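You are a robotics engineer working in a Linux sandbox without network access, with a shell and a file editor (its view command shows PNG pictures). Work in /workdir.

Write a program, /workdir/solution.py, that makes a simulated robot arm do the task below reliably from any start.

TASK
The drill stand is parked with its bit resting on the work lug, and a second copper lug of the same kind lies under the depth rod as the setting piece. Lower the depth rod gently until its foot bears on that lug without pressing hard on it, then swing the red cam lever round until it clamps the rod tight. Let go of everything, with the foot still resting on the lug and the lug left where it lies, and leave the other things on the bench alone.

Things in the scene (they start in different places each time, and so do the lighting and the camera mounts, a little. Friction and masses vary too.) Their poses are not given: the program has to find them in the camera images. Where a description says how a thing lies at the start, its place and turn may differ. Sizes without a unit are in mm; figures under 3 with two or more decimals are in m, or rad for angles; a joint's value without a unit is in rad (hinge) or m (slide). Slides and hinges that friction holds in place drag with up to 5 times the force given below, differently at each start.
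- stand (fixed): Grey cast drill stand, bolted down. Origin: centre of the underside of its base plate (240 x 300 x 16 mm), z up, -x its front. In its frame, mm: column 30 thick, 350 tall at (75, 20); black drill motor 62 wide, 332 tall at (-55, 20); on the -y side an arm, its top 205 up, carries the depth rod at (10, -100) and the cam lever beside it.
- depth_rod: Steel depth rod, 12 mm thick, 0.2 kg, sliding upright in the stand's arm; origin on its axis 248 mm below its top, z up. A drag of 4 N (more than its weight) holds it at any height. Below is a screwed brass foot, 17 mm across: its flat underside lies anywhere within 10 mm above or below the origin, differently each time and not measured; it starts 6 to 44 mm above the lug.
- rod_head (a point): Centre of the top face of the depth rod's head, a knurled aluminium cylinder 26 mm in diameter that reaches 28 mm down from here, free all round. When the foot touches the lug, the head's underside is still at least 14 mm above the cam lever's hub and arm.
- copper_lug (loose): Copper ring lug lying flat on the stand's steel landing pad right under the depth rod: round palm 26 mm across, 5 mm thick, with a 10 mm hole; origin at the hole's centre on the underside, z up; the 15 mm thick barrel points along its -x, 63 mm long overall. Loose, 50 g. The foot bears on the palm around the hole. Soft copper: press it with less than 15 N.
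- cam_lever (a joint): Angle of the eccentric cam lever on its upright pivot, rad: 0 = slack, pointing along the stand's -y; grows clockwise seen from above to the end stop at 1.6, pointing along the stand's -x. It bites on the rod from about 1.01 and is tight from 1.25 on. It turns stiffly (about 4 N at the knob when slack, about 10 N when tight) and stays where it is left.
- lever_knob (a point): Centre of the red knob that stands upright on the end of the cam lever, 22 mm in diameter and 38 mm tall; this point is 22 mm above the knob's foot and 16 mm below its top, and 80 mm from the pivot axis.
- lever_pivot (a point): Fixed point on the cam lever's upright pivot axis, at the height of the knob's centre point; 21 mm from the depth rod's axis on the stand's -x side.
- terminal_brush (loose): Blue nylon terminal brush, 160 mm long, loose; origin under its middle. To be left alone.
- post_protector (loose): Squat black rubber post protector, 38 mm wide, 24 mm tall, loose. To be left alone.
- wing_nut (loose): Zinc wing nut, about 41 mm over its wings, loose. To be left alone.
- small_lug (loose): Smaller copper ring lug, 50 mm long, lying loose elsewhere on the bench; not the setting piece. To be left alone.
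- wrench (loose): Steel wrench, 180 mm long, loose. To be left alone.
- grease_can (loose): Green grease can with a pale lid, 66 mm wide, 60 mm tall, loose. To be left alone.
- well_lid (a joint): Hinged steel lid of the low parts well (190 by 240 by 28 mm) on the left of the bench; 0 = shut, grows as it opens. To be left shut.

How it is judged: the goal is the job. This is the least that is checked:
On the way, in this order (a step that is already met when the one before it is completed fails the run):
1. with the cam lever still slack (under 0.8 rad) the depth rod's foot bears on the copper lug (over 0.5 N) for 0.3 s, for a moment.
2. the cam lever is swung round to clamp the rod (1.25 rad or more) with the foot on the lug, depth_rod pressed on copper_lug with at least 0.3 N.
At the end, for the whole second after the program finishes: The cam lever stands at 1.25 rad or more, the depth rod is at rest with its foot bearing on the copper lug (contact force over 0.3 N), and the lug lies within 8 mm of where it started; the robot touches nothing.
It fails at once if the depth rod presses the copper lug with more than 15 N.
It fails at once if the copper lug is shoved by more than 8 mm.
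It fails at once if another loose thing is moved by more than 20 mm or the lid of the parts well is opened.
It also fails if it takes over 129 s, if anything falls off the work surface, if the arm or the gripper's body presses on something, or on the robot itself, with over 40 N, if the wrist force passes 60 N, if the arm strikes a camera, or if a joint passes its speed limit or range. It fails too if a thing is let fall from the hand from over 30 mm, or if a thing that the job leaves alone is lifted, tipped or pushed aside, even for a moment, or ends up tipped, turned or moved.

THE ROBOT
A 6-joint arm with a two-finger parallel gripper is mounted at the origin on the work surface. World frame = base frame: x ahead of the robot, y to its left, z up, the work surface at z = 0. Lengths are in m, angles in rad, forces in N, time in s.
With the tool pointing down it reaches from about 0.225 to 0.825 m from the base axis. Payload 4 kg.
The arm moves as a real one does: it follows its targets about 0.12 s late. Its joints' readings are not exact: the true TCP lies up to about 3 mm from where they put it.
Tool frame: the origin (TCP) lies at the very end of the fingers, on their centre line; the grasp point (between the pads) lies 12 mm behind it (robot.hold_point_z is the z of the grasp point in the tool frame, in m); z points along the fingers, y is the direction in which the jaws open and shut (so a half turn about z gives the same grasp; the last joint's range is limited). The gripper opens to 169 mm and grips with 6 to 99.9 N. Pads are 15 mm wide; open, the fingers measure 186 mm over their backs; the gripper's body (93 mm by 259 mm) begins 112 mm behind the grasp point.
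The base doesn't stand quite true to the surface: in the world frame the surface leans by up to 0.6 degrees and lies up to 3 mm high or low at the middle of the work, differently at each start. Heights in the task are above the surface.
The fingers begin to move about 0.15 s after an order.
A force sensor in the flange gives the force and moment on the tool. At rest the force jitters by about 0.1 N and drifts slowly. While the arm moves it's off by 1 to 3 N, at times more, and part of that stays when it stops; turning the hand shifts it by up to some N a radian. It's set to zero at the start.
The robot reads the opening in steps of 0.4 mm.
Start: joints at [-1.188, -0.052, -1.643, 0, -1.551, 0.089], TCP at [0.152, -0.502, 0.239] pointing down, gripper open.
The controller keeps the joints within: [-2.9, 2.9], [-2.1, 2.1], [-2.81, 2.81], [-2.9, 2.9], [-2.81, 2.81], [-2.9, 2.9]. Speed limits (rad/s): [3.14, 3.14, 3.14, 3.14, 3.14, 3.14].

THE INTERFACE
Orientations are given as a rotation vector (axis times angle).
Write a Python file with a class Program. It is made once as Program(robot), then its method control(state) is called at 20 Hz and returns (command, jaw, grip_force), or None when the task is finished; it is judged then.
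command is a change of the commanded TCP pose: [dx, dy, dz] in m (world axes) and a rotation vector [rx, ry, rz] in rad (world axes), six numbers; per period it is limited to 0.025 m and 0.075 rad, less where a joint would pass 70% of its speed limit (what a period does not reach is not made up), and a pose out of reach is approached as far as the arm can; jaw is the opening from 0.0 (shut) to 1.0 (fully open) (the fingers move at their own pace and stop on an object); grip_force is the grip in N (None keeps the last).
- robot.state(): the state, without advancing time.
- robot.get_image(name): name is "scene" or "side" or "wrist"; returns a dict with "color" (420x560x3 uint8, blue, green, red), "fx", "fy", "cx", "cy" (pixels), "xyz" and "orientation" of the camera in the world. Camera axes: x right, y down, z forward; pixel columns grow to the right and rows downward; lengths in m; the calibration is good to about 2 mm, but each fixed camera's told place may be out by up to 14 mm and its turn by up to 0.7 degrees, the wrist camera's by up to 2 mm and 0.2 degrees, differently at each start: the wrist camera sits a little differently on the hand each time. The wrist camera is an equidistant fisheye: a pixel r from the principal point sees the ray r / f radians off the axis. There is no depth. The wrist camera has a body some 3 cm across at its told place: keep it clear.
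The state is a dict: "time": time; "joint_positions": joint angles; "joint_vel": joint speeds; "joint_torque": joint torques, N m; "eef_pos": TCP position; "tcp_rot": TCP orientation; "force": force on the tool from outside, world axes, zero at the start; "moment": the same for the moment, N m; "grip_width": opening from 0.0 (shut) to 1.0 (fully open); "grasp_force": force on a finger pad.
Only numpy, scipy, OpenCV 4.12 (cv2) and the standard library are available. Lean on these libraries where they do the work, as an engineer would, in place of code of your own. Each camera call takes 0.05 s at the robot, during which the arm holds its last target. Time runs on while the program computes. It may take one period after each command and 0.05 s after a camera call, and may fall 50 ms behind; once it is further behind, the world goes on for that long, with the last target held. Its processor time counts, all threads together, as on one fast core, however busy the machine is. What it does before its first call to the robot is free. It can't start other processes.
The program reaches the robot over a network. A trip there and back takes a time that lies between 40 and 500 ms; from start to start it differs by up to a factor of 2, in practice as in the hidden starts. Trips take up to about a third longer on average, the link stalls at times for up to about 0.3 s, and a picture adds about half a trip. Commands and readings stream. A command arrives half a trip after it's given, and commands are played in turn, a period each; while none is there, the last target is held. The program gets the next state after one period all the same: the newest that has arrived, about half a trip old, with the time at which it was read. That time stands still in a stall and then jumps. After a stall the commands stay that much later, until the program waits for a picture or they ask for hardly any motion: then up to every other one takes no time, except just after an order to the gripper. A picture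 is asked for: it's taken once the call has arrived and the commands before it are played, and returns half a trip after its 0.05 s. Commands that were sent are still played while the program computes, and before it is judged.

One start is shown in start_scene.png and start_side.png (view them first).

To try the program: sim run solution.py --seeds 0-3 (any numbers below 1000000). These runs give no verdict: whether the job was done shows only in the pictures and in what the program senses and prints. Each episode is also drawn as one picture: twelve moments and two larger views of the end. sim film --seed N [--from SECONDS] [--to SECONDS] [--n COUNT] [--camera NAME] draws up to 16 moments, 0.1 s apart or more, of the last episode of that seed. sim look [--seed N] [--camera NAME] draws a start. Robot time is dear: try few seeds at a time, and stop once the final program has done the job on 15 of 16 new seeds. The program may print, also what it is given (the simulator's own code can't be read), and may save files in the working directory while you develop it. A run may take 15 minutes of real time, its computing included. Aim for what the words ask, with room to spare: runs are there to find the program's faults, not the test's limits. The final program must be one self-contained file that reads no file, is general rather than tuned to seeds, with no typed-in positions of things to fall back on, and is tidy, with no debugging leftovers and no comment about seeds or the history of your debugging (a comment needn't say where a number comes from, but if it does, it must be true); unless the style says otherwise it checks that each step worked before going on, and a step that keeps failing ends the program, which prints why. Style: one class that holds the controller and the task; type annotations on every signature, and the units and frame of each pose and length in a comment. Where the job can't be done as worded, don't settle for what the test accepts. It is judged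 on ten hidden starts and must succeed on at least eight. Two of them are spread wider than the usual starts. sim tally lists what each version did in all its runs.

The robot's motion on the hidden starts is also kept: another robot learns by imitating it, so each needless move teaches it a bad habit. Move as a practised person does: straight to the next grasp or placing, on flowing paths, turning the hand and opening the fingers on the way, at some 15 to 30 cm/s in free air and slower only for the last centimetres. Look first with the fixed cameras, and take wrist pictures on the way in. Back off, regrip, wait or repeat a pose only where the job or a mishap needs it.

View /workdir/start_scene.png

View /workdir/start_side.png

```bash
cd /workdir; ls -la; sim --help; sim run --help; sim look --help; sim film --help; nproc; python3 -V
```

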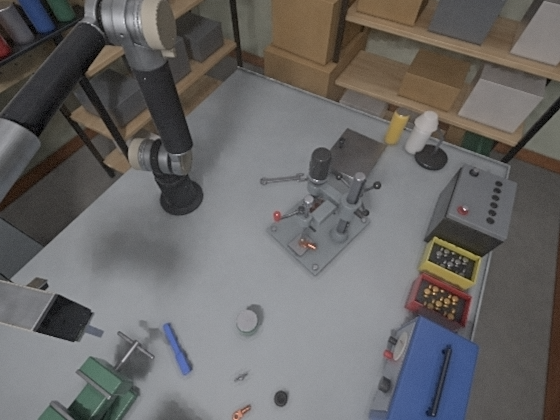

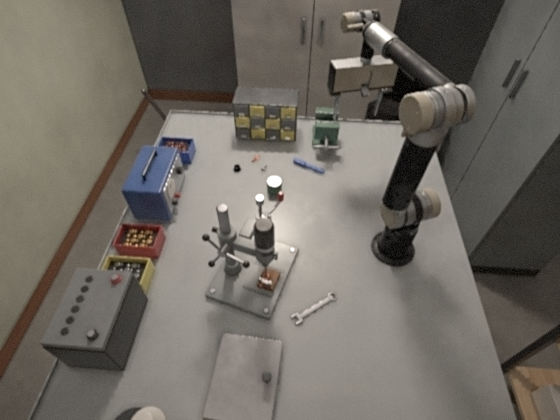

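```text
total 660
drwxr-xr-x  3 agent agent   4096 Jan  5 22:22 .
drwxr-xr-x 23 root  root    4096 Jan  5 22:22 ..
drwxr-xr-x  2 agent agent   4096 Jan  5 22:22 pics
-rw-r--r--  1 agent agent 338005 Jan  1  1970 start_scene.png
-rw-r--r--  1 agent agent 320300 Jan  1  1970 start_side.png
usage: sim [-h] {run,look,film,tally} ...

positional arguments:
  {run,look,film,tally}

options:
  -h, --help            show this help message and exit
usage: sim run [-h] [--seeds SEEDS] [--film] program

positional arguments:
  program

options:
  -h, --help     show this help message and exit
  --seeds SEEDS
  --film
usage: sim look [-h] [--seed SEED] [--camera CAMERA]

options:
  -h, --help       show this help message and exit
  --seed SEED
  --camera CAMERA
usage: sim film [-h] [--seed SEED] [--from START] [--to STOP] [--n N]
                [--camera CAMERA]

options:
  -h, --help       show this help message and exit
  --seed SEED
  --from START
  --to STOP
  --n N
  --camera CAMERA
4
Python 3.13.15
```

```bash
cd /workdir; for s in 0 1 2 3 4 5 6 7; do sim look --seed $s --camera scene; sim look --seed $s --camera side; done; sim look --seed 0 --camera wrist; ls pics; sim tally; python3 -c "import cv2,scipy,numpy;print(cv2.__version__,scipy.__version__,numpy.__version__)"; pip list 2>/dev/null
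```

```text
picture: /workdir/pics/look_1.png
picture: /workdir/pics/look_2.png
picture: /workdir/pics/look_3.png
picture: /workdir/pics/look_4.png
picture: /workdir/pics/look_5.png
picture: /workdir/pics/look_6.png
picture: /workdir/pics/look_7.png
picture: /workdir/pics/look_8.png
picture: /workdir/pics/look_9.png
picture: /workdir/pics/look_10.png
picture: /workdir/pics/look_11.png
picture: /workdir/pics/look_12.png
picture: /workdir/pics/look_13.png
picture: /workdir/pics/look_14.png
picture: /workdir/pics/look_15.png
picture: /workdir/pics/look_16.png
picture: /workdir/pics/look_17.png
look_1.png
look_10.png
look_11.png
look_12.png
look_13.png
look_14.png
look_15.png
look_16.png
look_17.png
look_2.png
look_3.png
look_4.png
look_5.png
look_6.png
look_7.png
look_8.png
look_9.png
no runs yet
4.12.0 1.16.1 2.3.5
```

```bash
cd /workdir; mkdir -p dev; python3 -c "
import cv2,numpy as np
I=[cv2.imread(f'pics/look_{i}.png') for i in range(1,17)]
print(I[0].shape)
for k in (0,1):
    J=I[k::2]+[cv2.imread('pics/look_17.png')]
    cv2.imwrite(f'dev/m{k}.png',np.vstack([np.hstack(J[i:i+3]) for i in (0,3,6)]))
"
```

View /workdir/dev/m0.png

View /workdir/dev/m1.png

```text
(420, 560, 3)
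```

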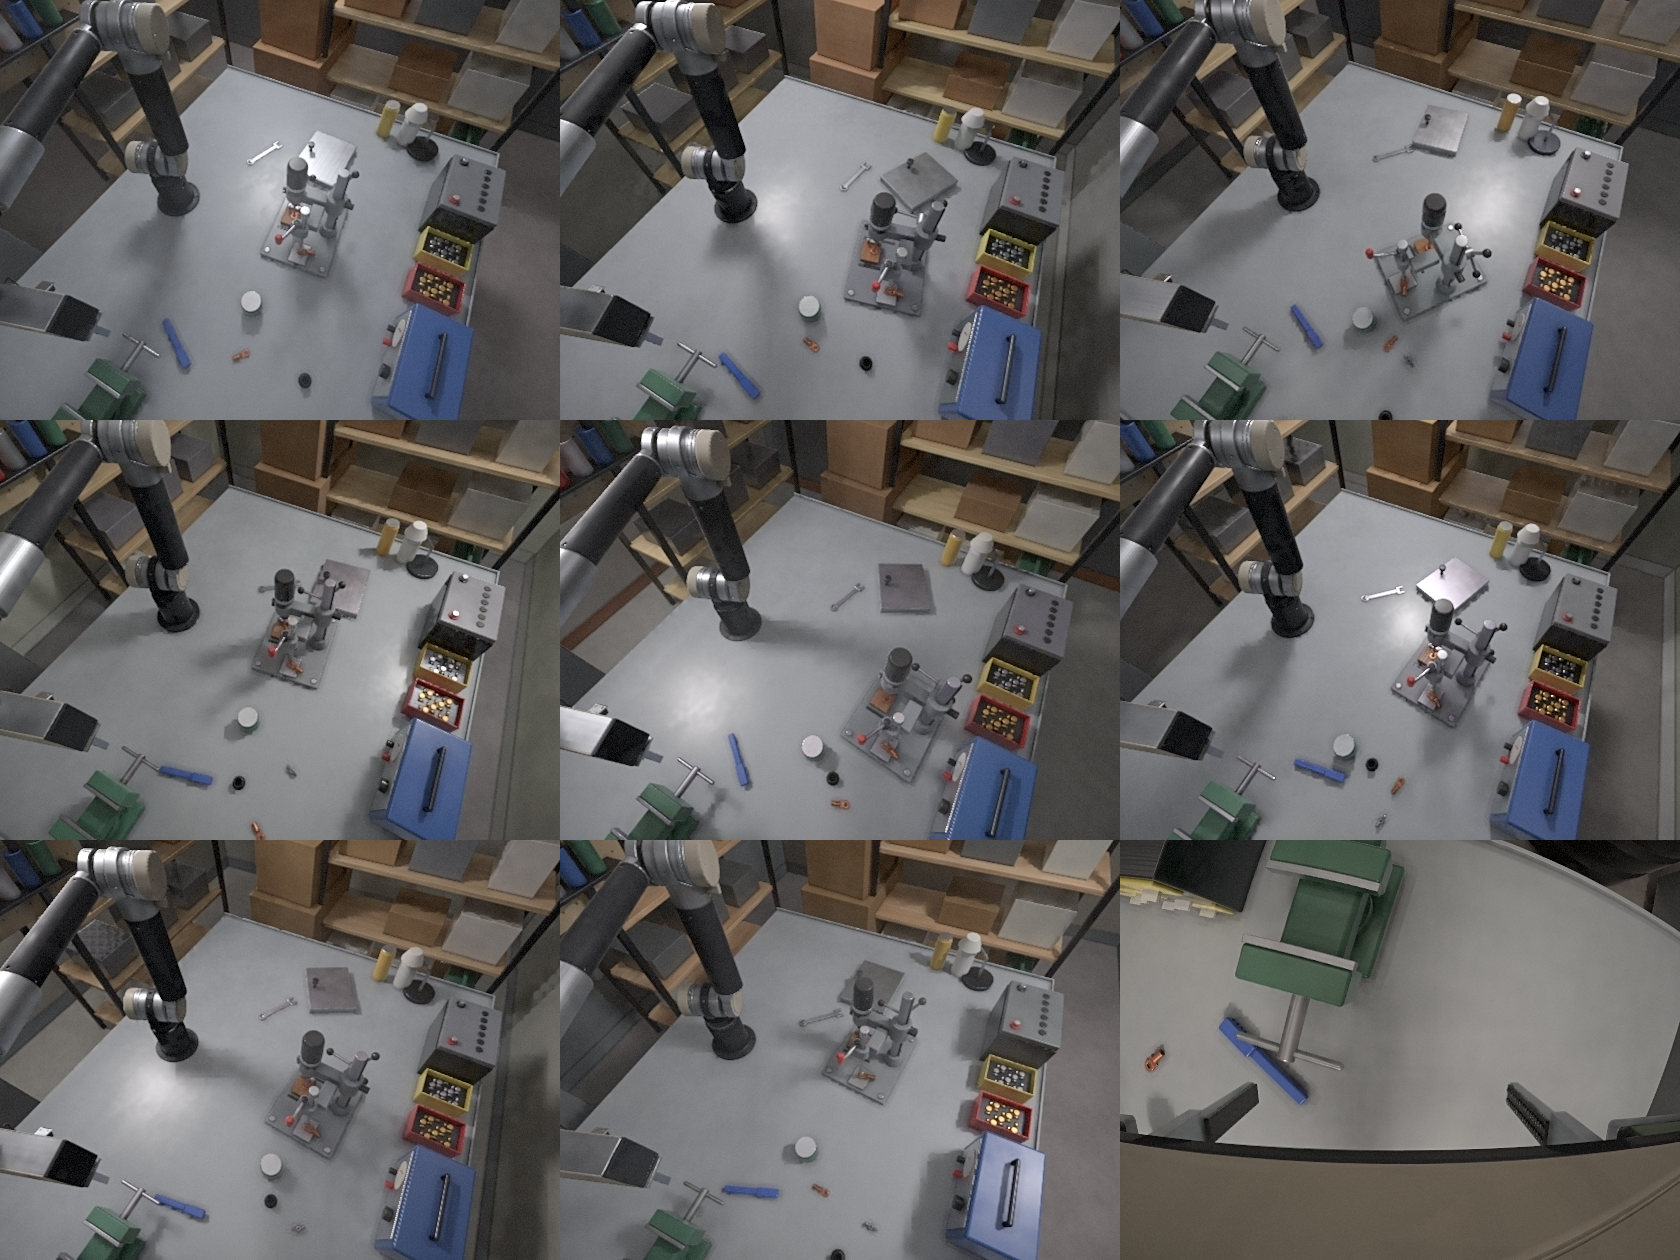

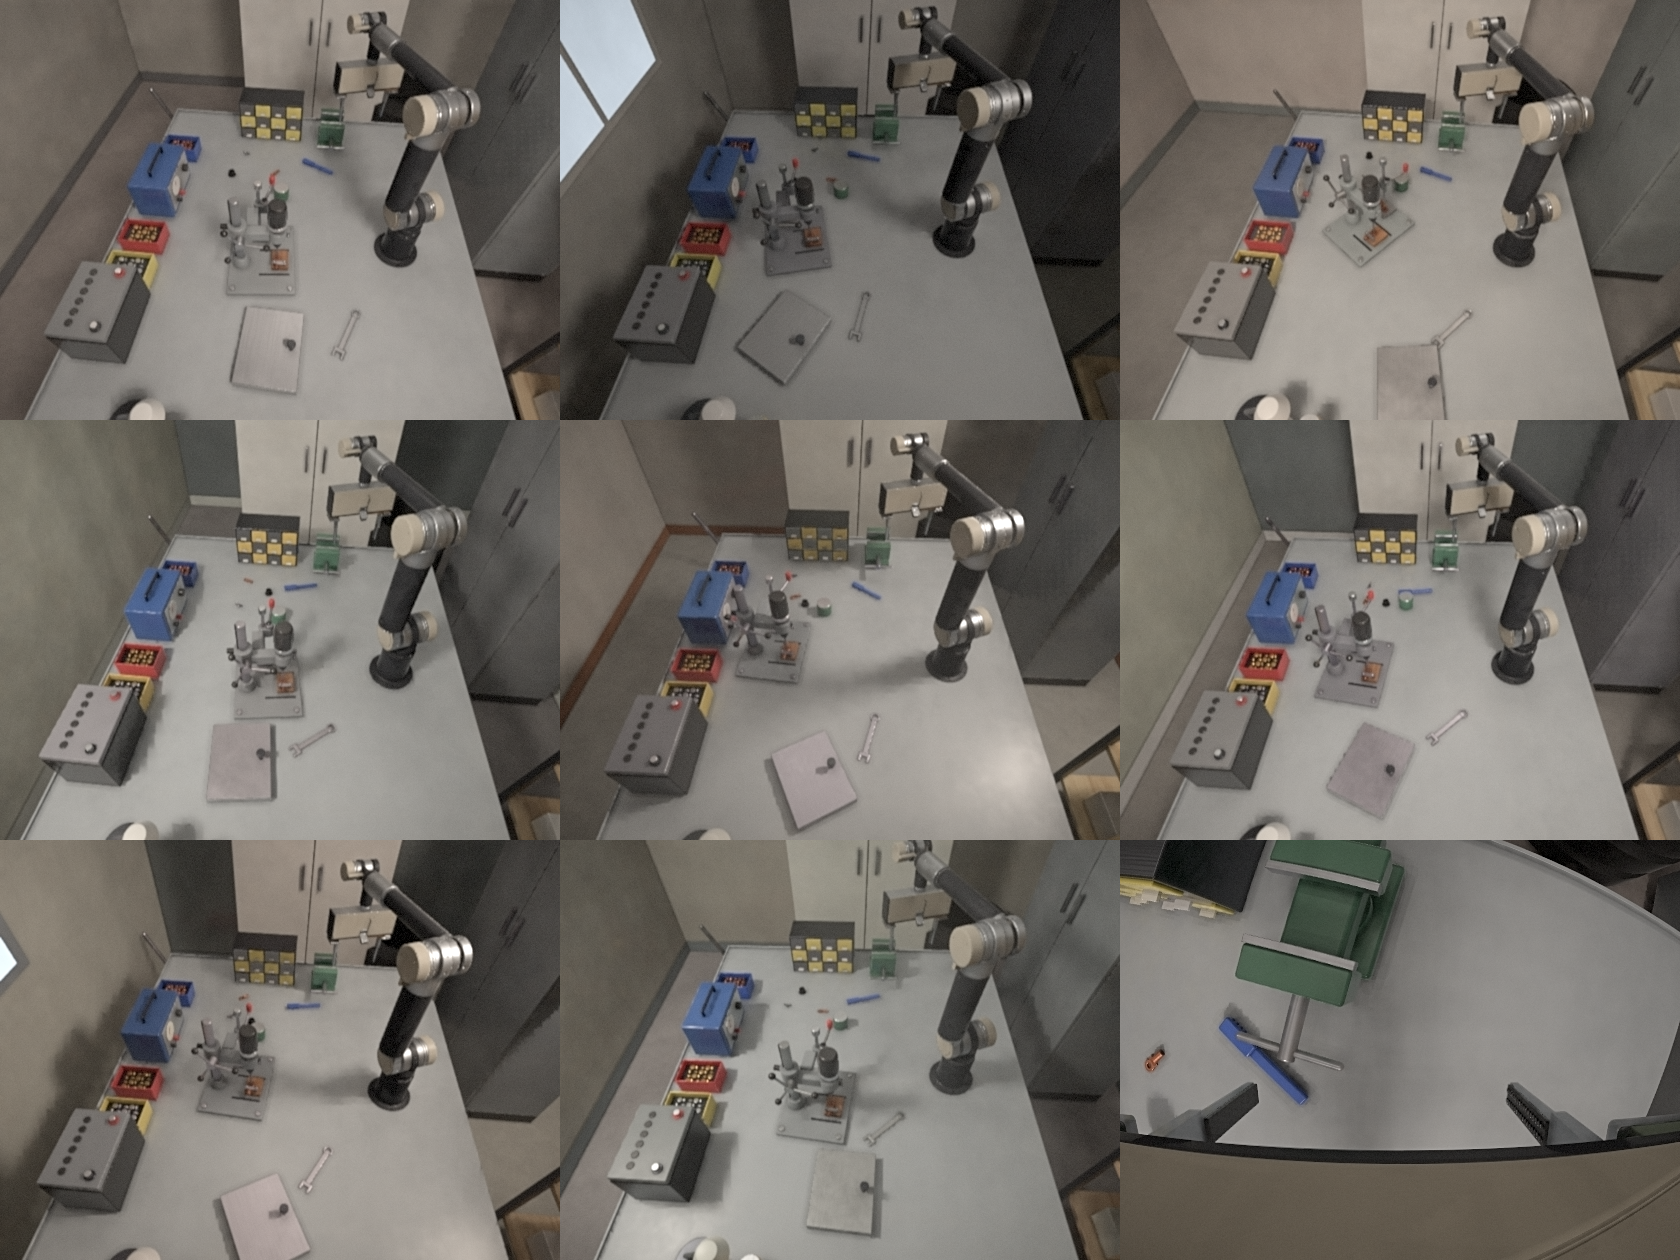

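```bash
cd /workdir; cat > dev/p0.py <<'E'
import pickle, time, numpy as np, os
class Program:
    def __init__(s, robot):
        s.r=robot
    def control(s, st):
        d={n:s.r.get_image(n) for n in ("scene","side","wrist")}
        d['st']=st
        key=int(abs(d['scene']['xyz'][0])*1e7)%100000
        pickle.dump(d,open(f'/workdir/dev/f_{key}.pkl','wb'))
        print('key',key,st, s.r.state()['time'], s.r.hold_point_z)
        for n in ("scene","side","wrist"): print(n,{k:v for k,v in d[n].items() if k!='color'})
        return None
E
time sim run dev/p0.py --seeds 0-7; ls dev
```

```text
seed 0: ran (2.57 s)
  peaks (forces smoothed over 0.04 s; joint_speed as a share of its limit): {'wrist_N': 0.08, 'joint_speed': 0.0}
  printed:
    key 29747 {'time': 0.0, 'joint_positions': array([-1.18799616, -0.05003511, -1.64527829,  0.00351492, -1.55099503,
            0.08865115]), 'joint_vel': array([ 8.93434349e-04, -3.43394626e-05, -2.41591188e-03, -7.77675186e-04,
           -1.86713512e-03, -1.92987569e-04]), 'joint_torque': array([-1.27232665e-02, -2.03796078e+01,  2.21635369e+01, -1.37560885e+00,
           -8.33806645e-03,  9.69034142e-02]), 'eef_pos': array([ 0.15309792, -0.50113018,  0.23590535]), 'tcp_rot': array([-2.51857017,  1.86878341,  0.0033329 ]), 'force': array([0., 0., 0.]), 'moment': array([-3.94050646e-05, -5.54441848e-04,  3.35387640e-04]), 'grasp_force': 0.0, 'grip_width': 1.0002306600425832} 1.15 -0.0115
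    scene {'fx': 305.1275520793686, 'fy': 305.1275520793686, 'cx': 281.936012439913, 'cy': 207.81957498855317, 'xyz': array([ 0.65297473, -0.41366249,  1.00205145]), 'orientation': array([-2.51625941, -0.59699125,  0.17216576])}
    side {'fx': 363.50863341646635, 'fy': 363.50863341646635, 'cx': 279.51631512270404, 'cy': 213.00658893685463, 'xyz': array([0.37360984, 0.82777951, 1.14770758]), 'orientation': array([-0.16056291,  2.93570202, -1.0587141 ])}
    wrist {'fx': 358.2314600560613, 'fy': 358.2314600560613, 'cx': 283.3034314330342, 'cy': 217.75508943750071, 'xyz': array([ 0.15727885, -0.57414908,  0.45987106]), 'orientation': array([ 0.45483085, -3.06313688, -0.32712546])}
seed 1: ran (2.83 s)
  peaks (forces smoothed over 0.04 s; joint_speed as a share of its limit): {'wrist_N': 0.02, 'joint_speed': 0.0}
  printed:
    key 69538 {'time': 0.0, 'joint_positions': array([-1.18813607, -0.05251345, -1.6432681 ,  0.00356779, -1.54997624,
            0.08879119]), 'joint_vel': array([-1.38534269e-04,  2.81230877e-04, -1.26840870e-03,  9.15103682e-06,
            2.20873281e-03,  1.71610954e-03]), 'joint_torque': array([  1.87627176, -24.65211914,  26.72310636,  -1.36161343,
             0.05201845,   0.04038197]), 'eef_pos': array([ 0.15349598, -0.50225943,  0.23828972]), 'tcp_rot': array([-2.52058651,  1.87081687, -0.004078  ]), 'force': array([0., 0., 0.]), 'moment': array([0.0064263 , 0.00428395, 0.0024215 ]), 'grasp_force': 0.0, 'grip_width': 1.0002306600425832} 1.375 -0.0115
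    scene {'fx': 305.1275520793686, 'fy': 305.1275520793686, 'cx': 281.936012439913, 'cy': 207.81957498855317, 'xyz': array([ 0.66695388, -0.42663314,  0.95411061]), 'orientation': array([-2.47985686, -0.5755039 ,  0.17910723])}
    side {'fx': 363.50863341646635, 'fy': 363.50863341646635, 'cx': 279.51631512270404, 'cy': 213.00658893685463, 'xyz': array([0.3827761 , 0.84828635, 1.15588449]), 'orientation': array([-0.08993189,  2.93010108, -1.06320241])}
    wrist {'fx': 358.2314600560613, 'fy': 358.2314600560613, 'cx': 283.3034314330342, 'cy': 217.75508943750071, 'xyz': array([ 0.15719916, -0.57414723,  0.46271246]), 'orientation': array([ 0.45505098, -3.06539899, -0.31881078])}
seed 2: ran (2.67 s)
  peaks (forces smoothed over 0.04 s; joint_speed as a share of its limit): {'wrist_N': 0.02, 'joint_speed': 0.0}
  printed:
    key 78165 {'time': 0.0, 'joint_positions': array([-1.18669389, -0.05251236, -1.64325275,  0.00349785, -1.55126932,
            0.08876667]), 'joint_vel': array([-0.00052743, -0.00073152,  0.00151329,  0.00040343,  0.0011082 ,
           -0.00108583]), 'joint_torque': array([ 7.55284333e-02, -2.45806512e+01,  2.67118050e+01, -1.37983292e+00,
            1.63547207e-02,  6.24447197e-02]), 'eef_pos': array([ 0.1540076 , -0.50158455,  0.23830098]), 'tcp_rot': array([-2.52147301e+00,  1.86860138e+00, -2.30525174e-03]), 'force': array([0., 0., 0.]), 'moment': array([-9.86509391e-05,  9.33600452e-04,  7.04021987e-04]), 'grasp_force': 0.0, 'grip_width': 1.0002306600425832} 1.2167 -0.0115
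    scene {'fx': 305.1275520793686, 'fy': 305.1275520793686, 'cx': 281.936012439913, 'cy': 207.81957498855317, 'xyz': array([ 0.66781651, -0.4022625 ,  0.97652858]), 'orientation': array([-2.52230678, -0.6091453 ,  0.18140118])}
    side {'fx': 363.50863341646635, 'fy': 363.50863341646635, 'cx': 279.51631512270404, 'cy': 213.00658893685463, 'xyz': array([0.36961273, 0.84831467, 1.18410038]), 'orientation': array([-0.15713121,  2.91445756, -1.04207365])}
    wrist {'fx': 358.2314600560613, 'fy': 358.2314600560613, 'cx': 283.3034314330342, 'cy': 217.75508943750071, 'xyz': array([ 0.15789186, -0.57371161,  0.4626214 ]), 'orientation': array([ 0.45702395, -3.06431785, -0.3208599 ])}
seed 3: ran (3.39 s)
  peaks (forces smoothed over 0.04 s; joint_speed as a share of its limit): {'wrist_N': 0.04, 'joint_speed': 0.0}
  printed:
    key 16308 {'time': 0.0, 'joint_positions': array([-1.18669181, -0.05001317, -1.64327615,  0.00345793, -1.54917354,
            0.08763352]), 'joint_vel': array([-0.00054314,  0.00088013,  0.00071759,  0.00142753, -0.0003973 ,
           -0.00113818]), 'joint_torque': array([-1.66430809e-01, -2.07297828e+01,  2.66635610e+01, -1.33999157e+00,
            5.21427086e-03, -2.29479293e-03]), 'eef_pos': array([ 0.15430103, -0.50234949,  0.23698231]), 'tcp_rot': array([-2.52237580e+00,  1.86706737e+00, -1.70399690e-03]), 'force': array([0., 0., 0.]), 'moment': array([-0.00505907,  0.00079239,  0.00385665]), 'grasp_force': 0.0, 'grip_width': 1.0002306600425832} 1.8833 -0.0115
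    scene {'fx': 305.1275520793686, 'fy': 305.1275520793686, 'cx': 281.936012439913, 'cy': 207.81957498855317, 'xyz': array([ 0.66163089, -0.41193336,  0.9802986 ]), 'orientation': array([-2.52228439, -0.62268119,  0.16619923])}
    side {'fx': 363.50863341646635, 'fy': 363.50863341646635, 'cx': 279.51631512270404, 'cy': 213.00658893685463, 'xyz': array([0.34141505, 0.86238335, 1.14427774]), 'orientation': array([-0.13264501,  2.89476217, -1.11030575])}
    wrist {'fx': 358.2314600560613, 'fy': 358.2314600560613, 'cx': 283.3034314330342, 'cy': 217.75508943750071, 'xyz': array([ 0.1583371 , -0.57457594,  0.46129034]), 'orientation': array([ 0.4587726 , -3.0637888 , -0.32124362])}
seed 4: ran (3.22 s)
  peaks (forces smoothed over 0.04 s; joint_speed as a share of its limit): {'wrist_N': 0.02, 'joint_speed': 0.0}
  printed:
    key 38999 {'time': 0.0, 'joint_positions': array([-1.18812806, -0.05251262, -1.64325916,  0.00359585, -1.54927869,
            0.08870124]), 'joint_vel': array([ 0.00012001,  0.00043156, -0.00019576, -0.00059702, -0.0005911 ,
            0.00020608]), 'joint_torque': array([  1.82385076, -24.79520511,  26.68589209,  -1.35455063,
            -0.03653564,   0.07468172]), 'eef_pos': array([ 0.15361341, -0.50251058,  0.23829305]), 'tcp_rot': array([-2.52095226,  1.87090038, -0.00504606]), 'force': array([0., 0., 0.]), 'moment': array([ 0.00089744, -0.00167851,  0.0078546 ]), 'grasp_force': 0.0, 'grip_width': 1.0002306600425832} 1.7167 -0.0115
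    scene {'fx': 305.1275520793686, 'fy': 305.1275520793686, 'cx': 281.936012439913, 'cy': 207.81957498855317, 'xyz': array([ 0.67389996, -0.38470553,  0.99045147]), 'orientation': array([-2.49360527, -0.63840247,  0.21462002])}
    side {'fx': 363.50863341646635, 'fy': 363.50863341646635, 'cx': 279.51631512270404, 'cy': 213.00658893685463, 'xyz': array([0.39535433, 0.81982337, 1.17262874]), 'orientation': array([-0.07497682,  2.95751163, -1.05290092])}
    wrist {'fx': 358.2314600560613, 'fy': 358.2314600560613, 'cx': 283.3034314330342, 'cy': 217.75508943750071, 'xyz': array([ 0.15724132, -0.57425479,  0.46276069]), 'orientation': array([ 0.45508851, -3.06565472, -0.31777809])}
seed 5: ran (2.56 s)
  peaks (forces smoothed over 0.04 s; joint_speed as a share of its limit): {'wrist_N': 0.02, 'joint_speed': 0.0}
  printed:
    key 31263 {'time': 0.0, 'joint_positions': array([-1.18671604, -0.05004278, -1.64326672,  0.00346344, -1.55194103,
            0.08861082]), 'joint_vel': array([ 4.55857402e-04,  1.95505616e-03, -2.26774543e-04, -1.82941202e-03,
            2.66739327e-04, -7.63092196e-05]), 'joint_torque': array([-4.60534108e-02, -2.04942935e+01,  2.66543265e+01, -1.33979795e+00,
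           -3.80017079e-02,  2.02128566e-02]), 'eef_pos': array([ 0.15388662, -0.501352  ,  0.23700503]), 'tcp_rot': array([-2.52029651e+00,  1.86747331e+00,  1.94502000e-03]), 'force': array([0., 0., 0.]), 'moment': array([-0.0075592 , -0.00265865, -0.0006449 ]), 'grasp_force': 0.0, 'grip_width': 1.0002306600425832} 1.1417 -0.0115
    scene {'fx': 305.1275520793686, 'fy': 305.1275520793686, 'cx': 281.936012439913, 'cy': 207.81957498855317, 'xyz': array([ 0.66312632, -0.42366431,  0.9795964 ]), 'orientation': array([-2.50755184, -0.58823007,  0.16047472])}
    side {'fx': 363.50863341646635, 'fy': 363.50863341646635, 'cx': 279.51631512270404, 'cy': 213.00658893685463, 'xyz': array([0.35204492, 0.83351416, 1.17188748]), 'orientation': array([-0.10095946,  2.91035696, -1.05320501])}
    wrist {'fx': 358.2314600560613, 'fy': 358.2314600560613, 'cx': 283.3034314330342, 'cy': 217.75508943750071, 'xyz': array([ 0.15808201, -0.57415557,  0.4611058 ]), 'orientation': array([ 0.45701904, -3.06311608, -0.32535694])}
seed 6: ran (2.72 s)
  peaks (forces smoothed over 0.04 s; joint_speed as a share of its limit): {'wrist_N': 0.08, 'joint_speed': 0.0}
  printed:
    key 34250 {'time': 0.0, 'joint_positions': array([-1.1881595 , -0.05004339, -1.64531023,  0.00355672, -1.55067337,
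            0.08879049]), 'joint_vel': array([-0.00053305,  0.00211171, -0.00040961, -0.00111173, -0.00024861,
            0.00095822]), 'joint_torque': array([  1.79543401, -20.53582676,  22.15665138,  -1.3108768 ,
             0.03448467,   0.11319002]), 'eef_pos': array([ 0.15307336, -0.50125376,  0.23588963]), 'tcp_rot': array([-2.5183826 ,  1.86923828,  0.00290026]), 'force': array([0., 0., 0.]), 'moment': array([ 0.00093497, -0.00505873,  0.00348818]), 'grasp_force': 0.0, 'grip_width': 1.0002306600425832} 1.3 -0.0115
    scene {'fx': 305.1275520793686, 'fy': 305.1275520793686, 'cx': 281.936012439913, 'cy': 207.81957498855317, 'xyz': array([ 0.66342508, -0.40886813,  0.99334102]), 'orientation': array([-2.50416154, -0.59190626,  0.17480825])}
    side {'fx': 363.50863341646635, 'fy': 363.50863341646635, 'cx': 279.51631512270404, 'cy': 213.00658893685463, 'xyz': array([0.37856759, 0.84020313, 1.16439969]), 'orientation': array([-0.12480093,  2.932816  , -1.08591671])}
    wrist {'fx': 358.2314600560613, 'fy': 358.2314600560613, 'cx': 283.3034314330342, 'cy': 217.75508943750071, 'xyz': array([ 0.15722663, -0.57422151,  0.45989039]), 'orientation': array([ 0.45464204, -3.0633712 , -0.32664011])}
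seed 7: ran (2.51 s)
  peaks (forces smoothed over 0.04 s; joint_speed as a share of its limit): {'wrist_N': 0.03, 'joint_speed': 0.0}
  printed:
    key 4144 {'time': 0.0, 'joint_positions': array([-1.18673633, -0.05251262, -1.64533037,  0.00342706, -1.5512414 ,
            0.08787445]), 'joint_vel': array([-6.13164740e-04,  6.57623918e-06,  5.42192036e-04,  5.62684150e-04,
            1.07736040e-03, -9.46852316e-04]), 'joint_torque': array([ -0.13637192, -24.56145464,  22.15583818,  -1.28321716,
            -0.04040799,  -0.0561192 ]), 'eef_pos': array([ 0.15365116, -0.5008357 ,  0.23717514]), 'tcp_rot': array([-2.52145432e+00,  1.86693264e+00,  4.92957535e-04]), 'force': array([0., 0., 0.]), 'moment': array([ 0.00596134, -0.00207787, -0.00550413]), 'grasp_force': 0.0, 'grip_width': 1.0002306600425832} 1.0833 -0.0115
    scene {'fx': 305.1275520793686, 'fy': 305.1275520793686, 'cx': 281.936012439913, 'cy': 207.81957498855317, 'xyz': array([ 0.64041446, -0.42643004,  0.95648892]), 'orientation': array([-2.51770082, -0.51596741,  0.17120785])}
    side {'fx': 363.50863341646635, 'fy': 363.50863341646635, 'cx': 279.51631512270404, 'cy': 213.00658893685463, 'xyz': array([0.34753735, 0.82485396, 1.17336566]), 'orientation': array([-0.09285024,  2.9262838 , -1.00896603])}
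    wrist {'fx': 358.2314600560613, 'fy': 358.2314600560613, 'cx': 283.3034314330342, 'cy': 217.75508943750071, 'xyz': array([ 0.15782306, -0.57338081,  0.46133355]), 'orientation': array([ 0.45822656, -3.06326056, -0.32371586])}
8 run
f_16308.pkl
f_29747.pkl
f_31263.pkl
f_34250.pkl
f_38999.pkl
f_4144.pkl
f_69538.pkl
f_78165.pkl
m0.png
m1.png
p0.py

real	0m7.201s
user	0m0.020s
sys	0m0.003s
```

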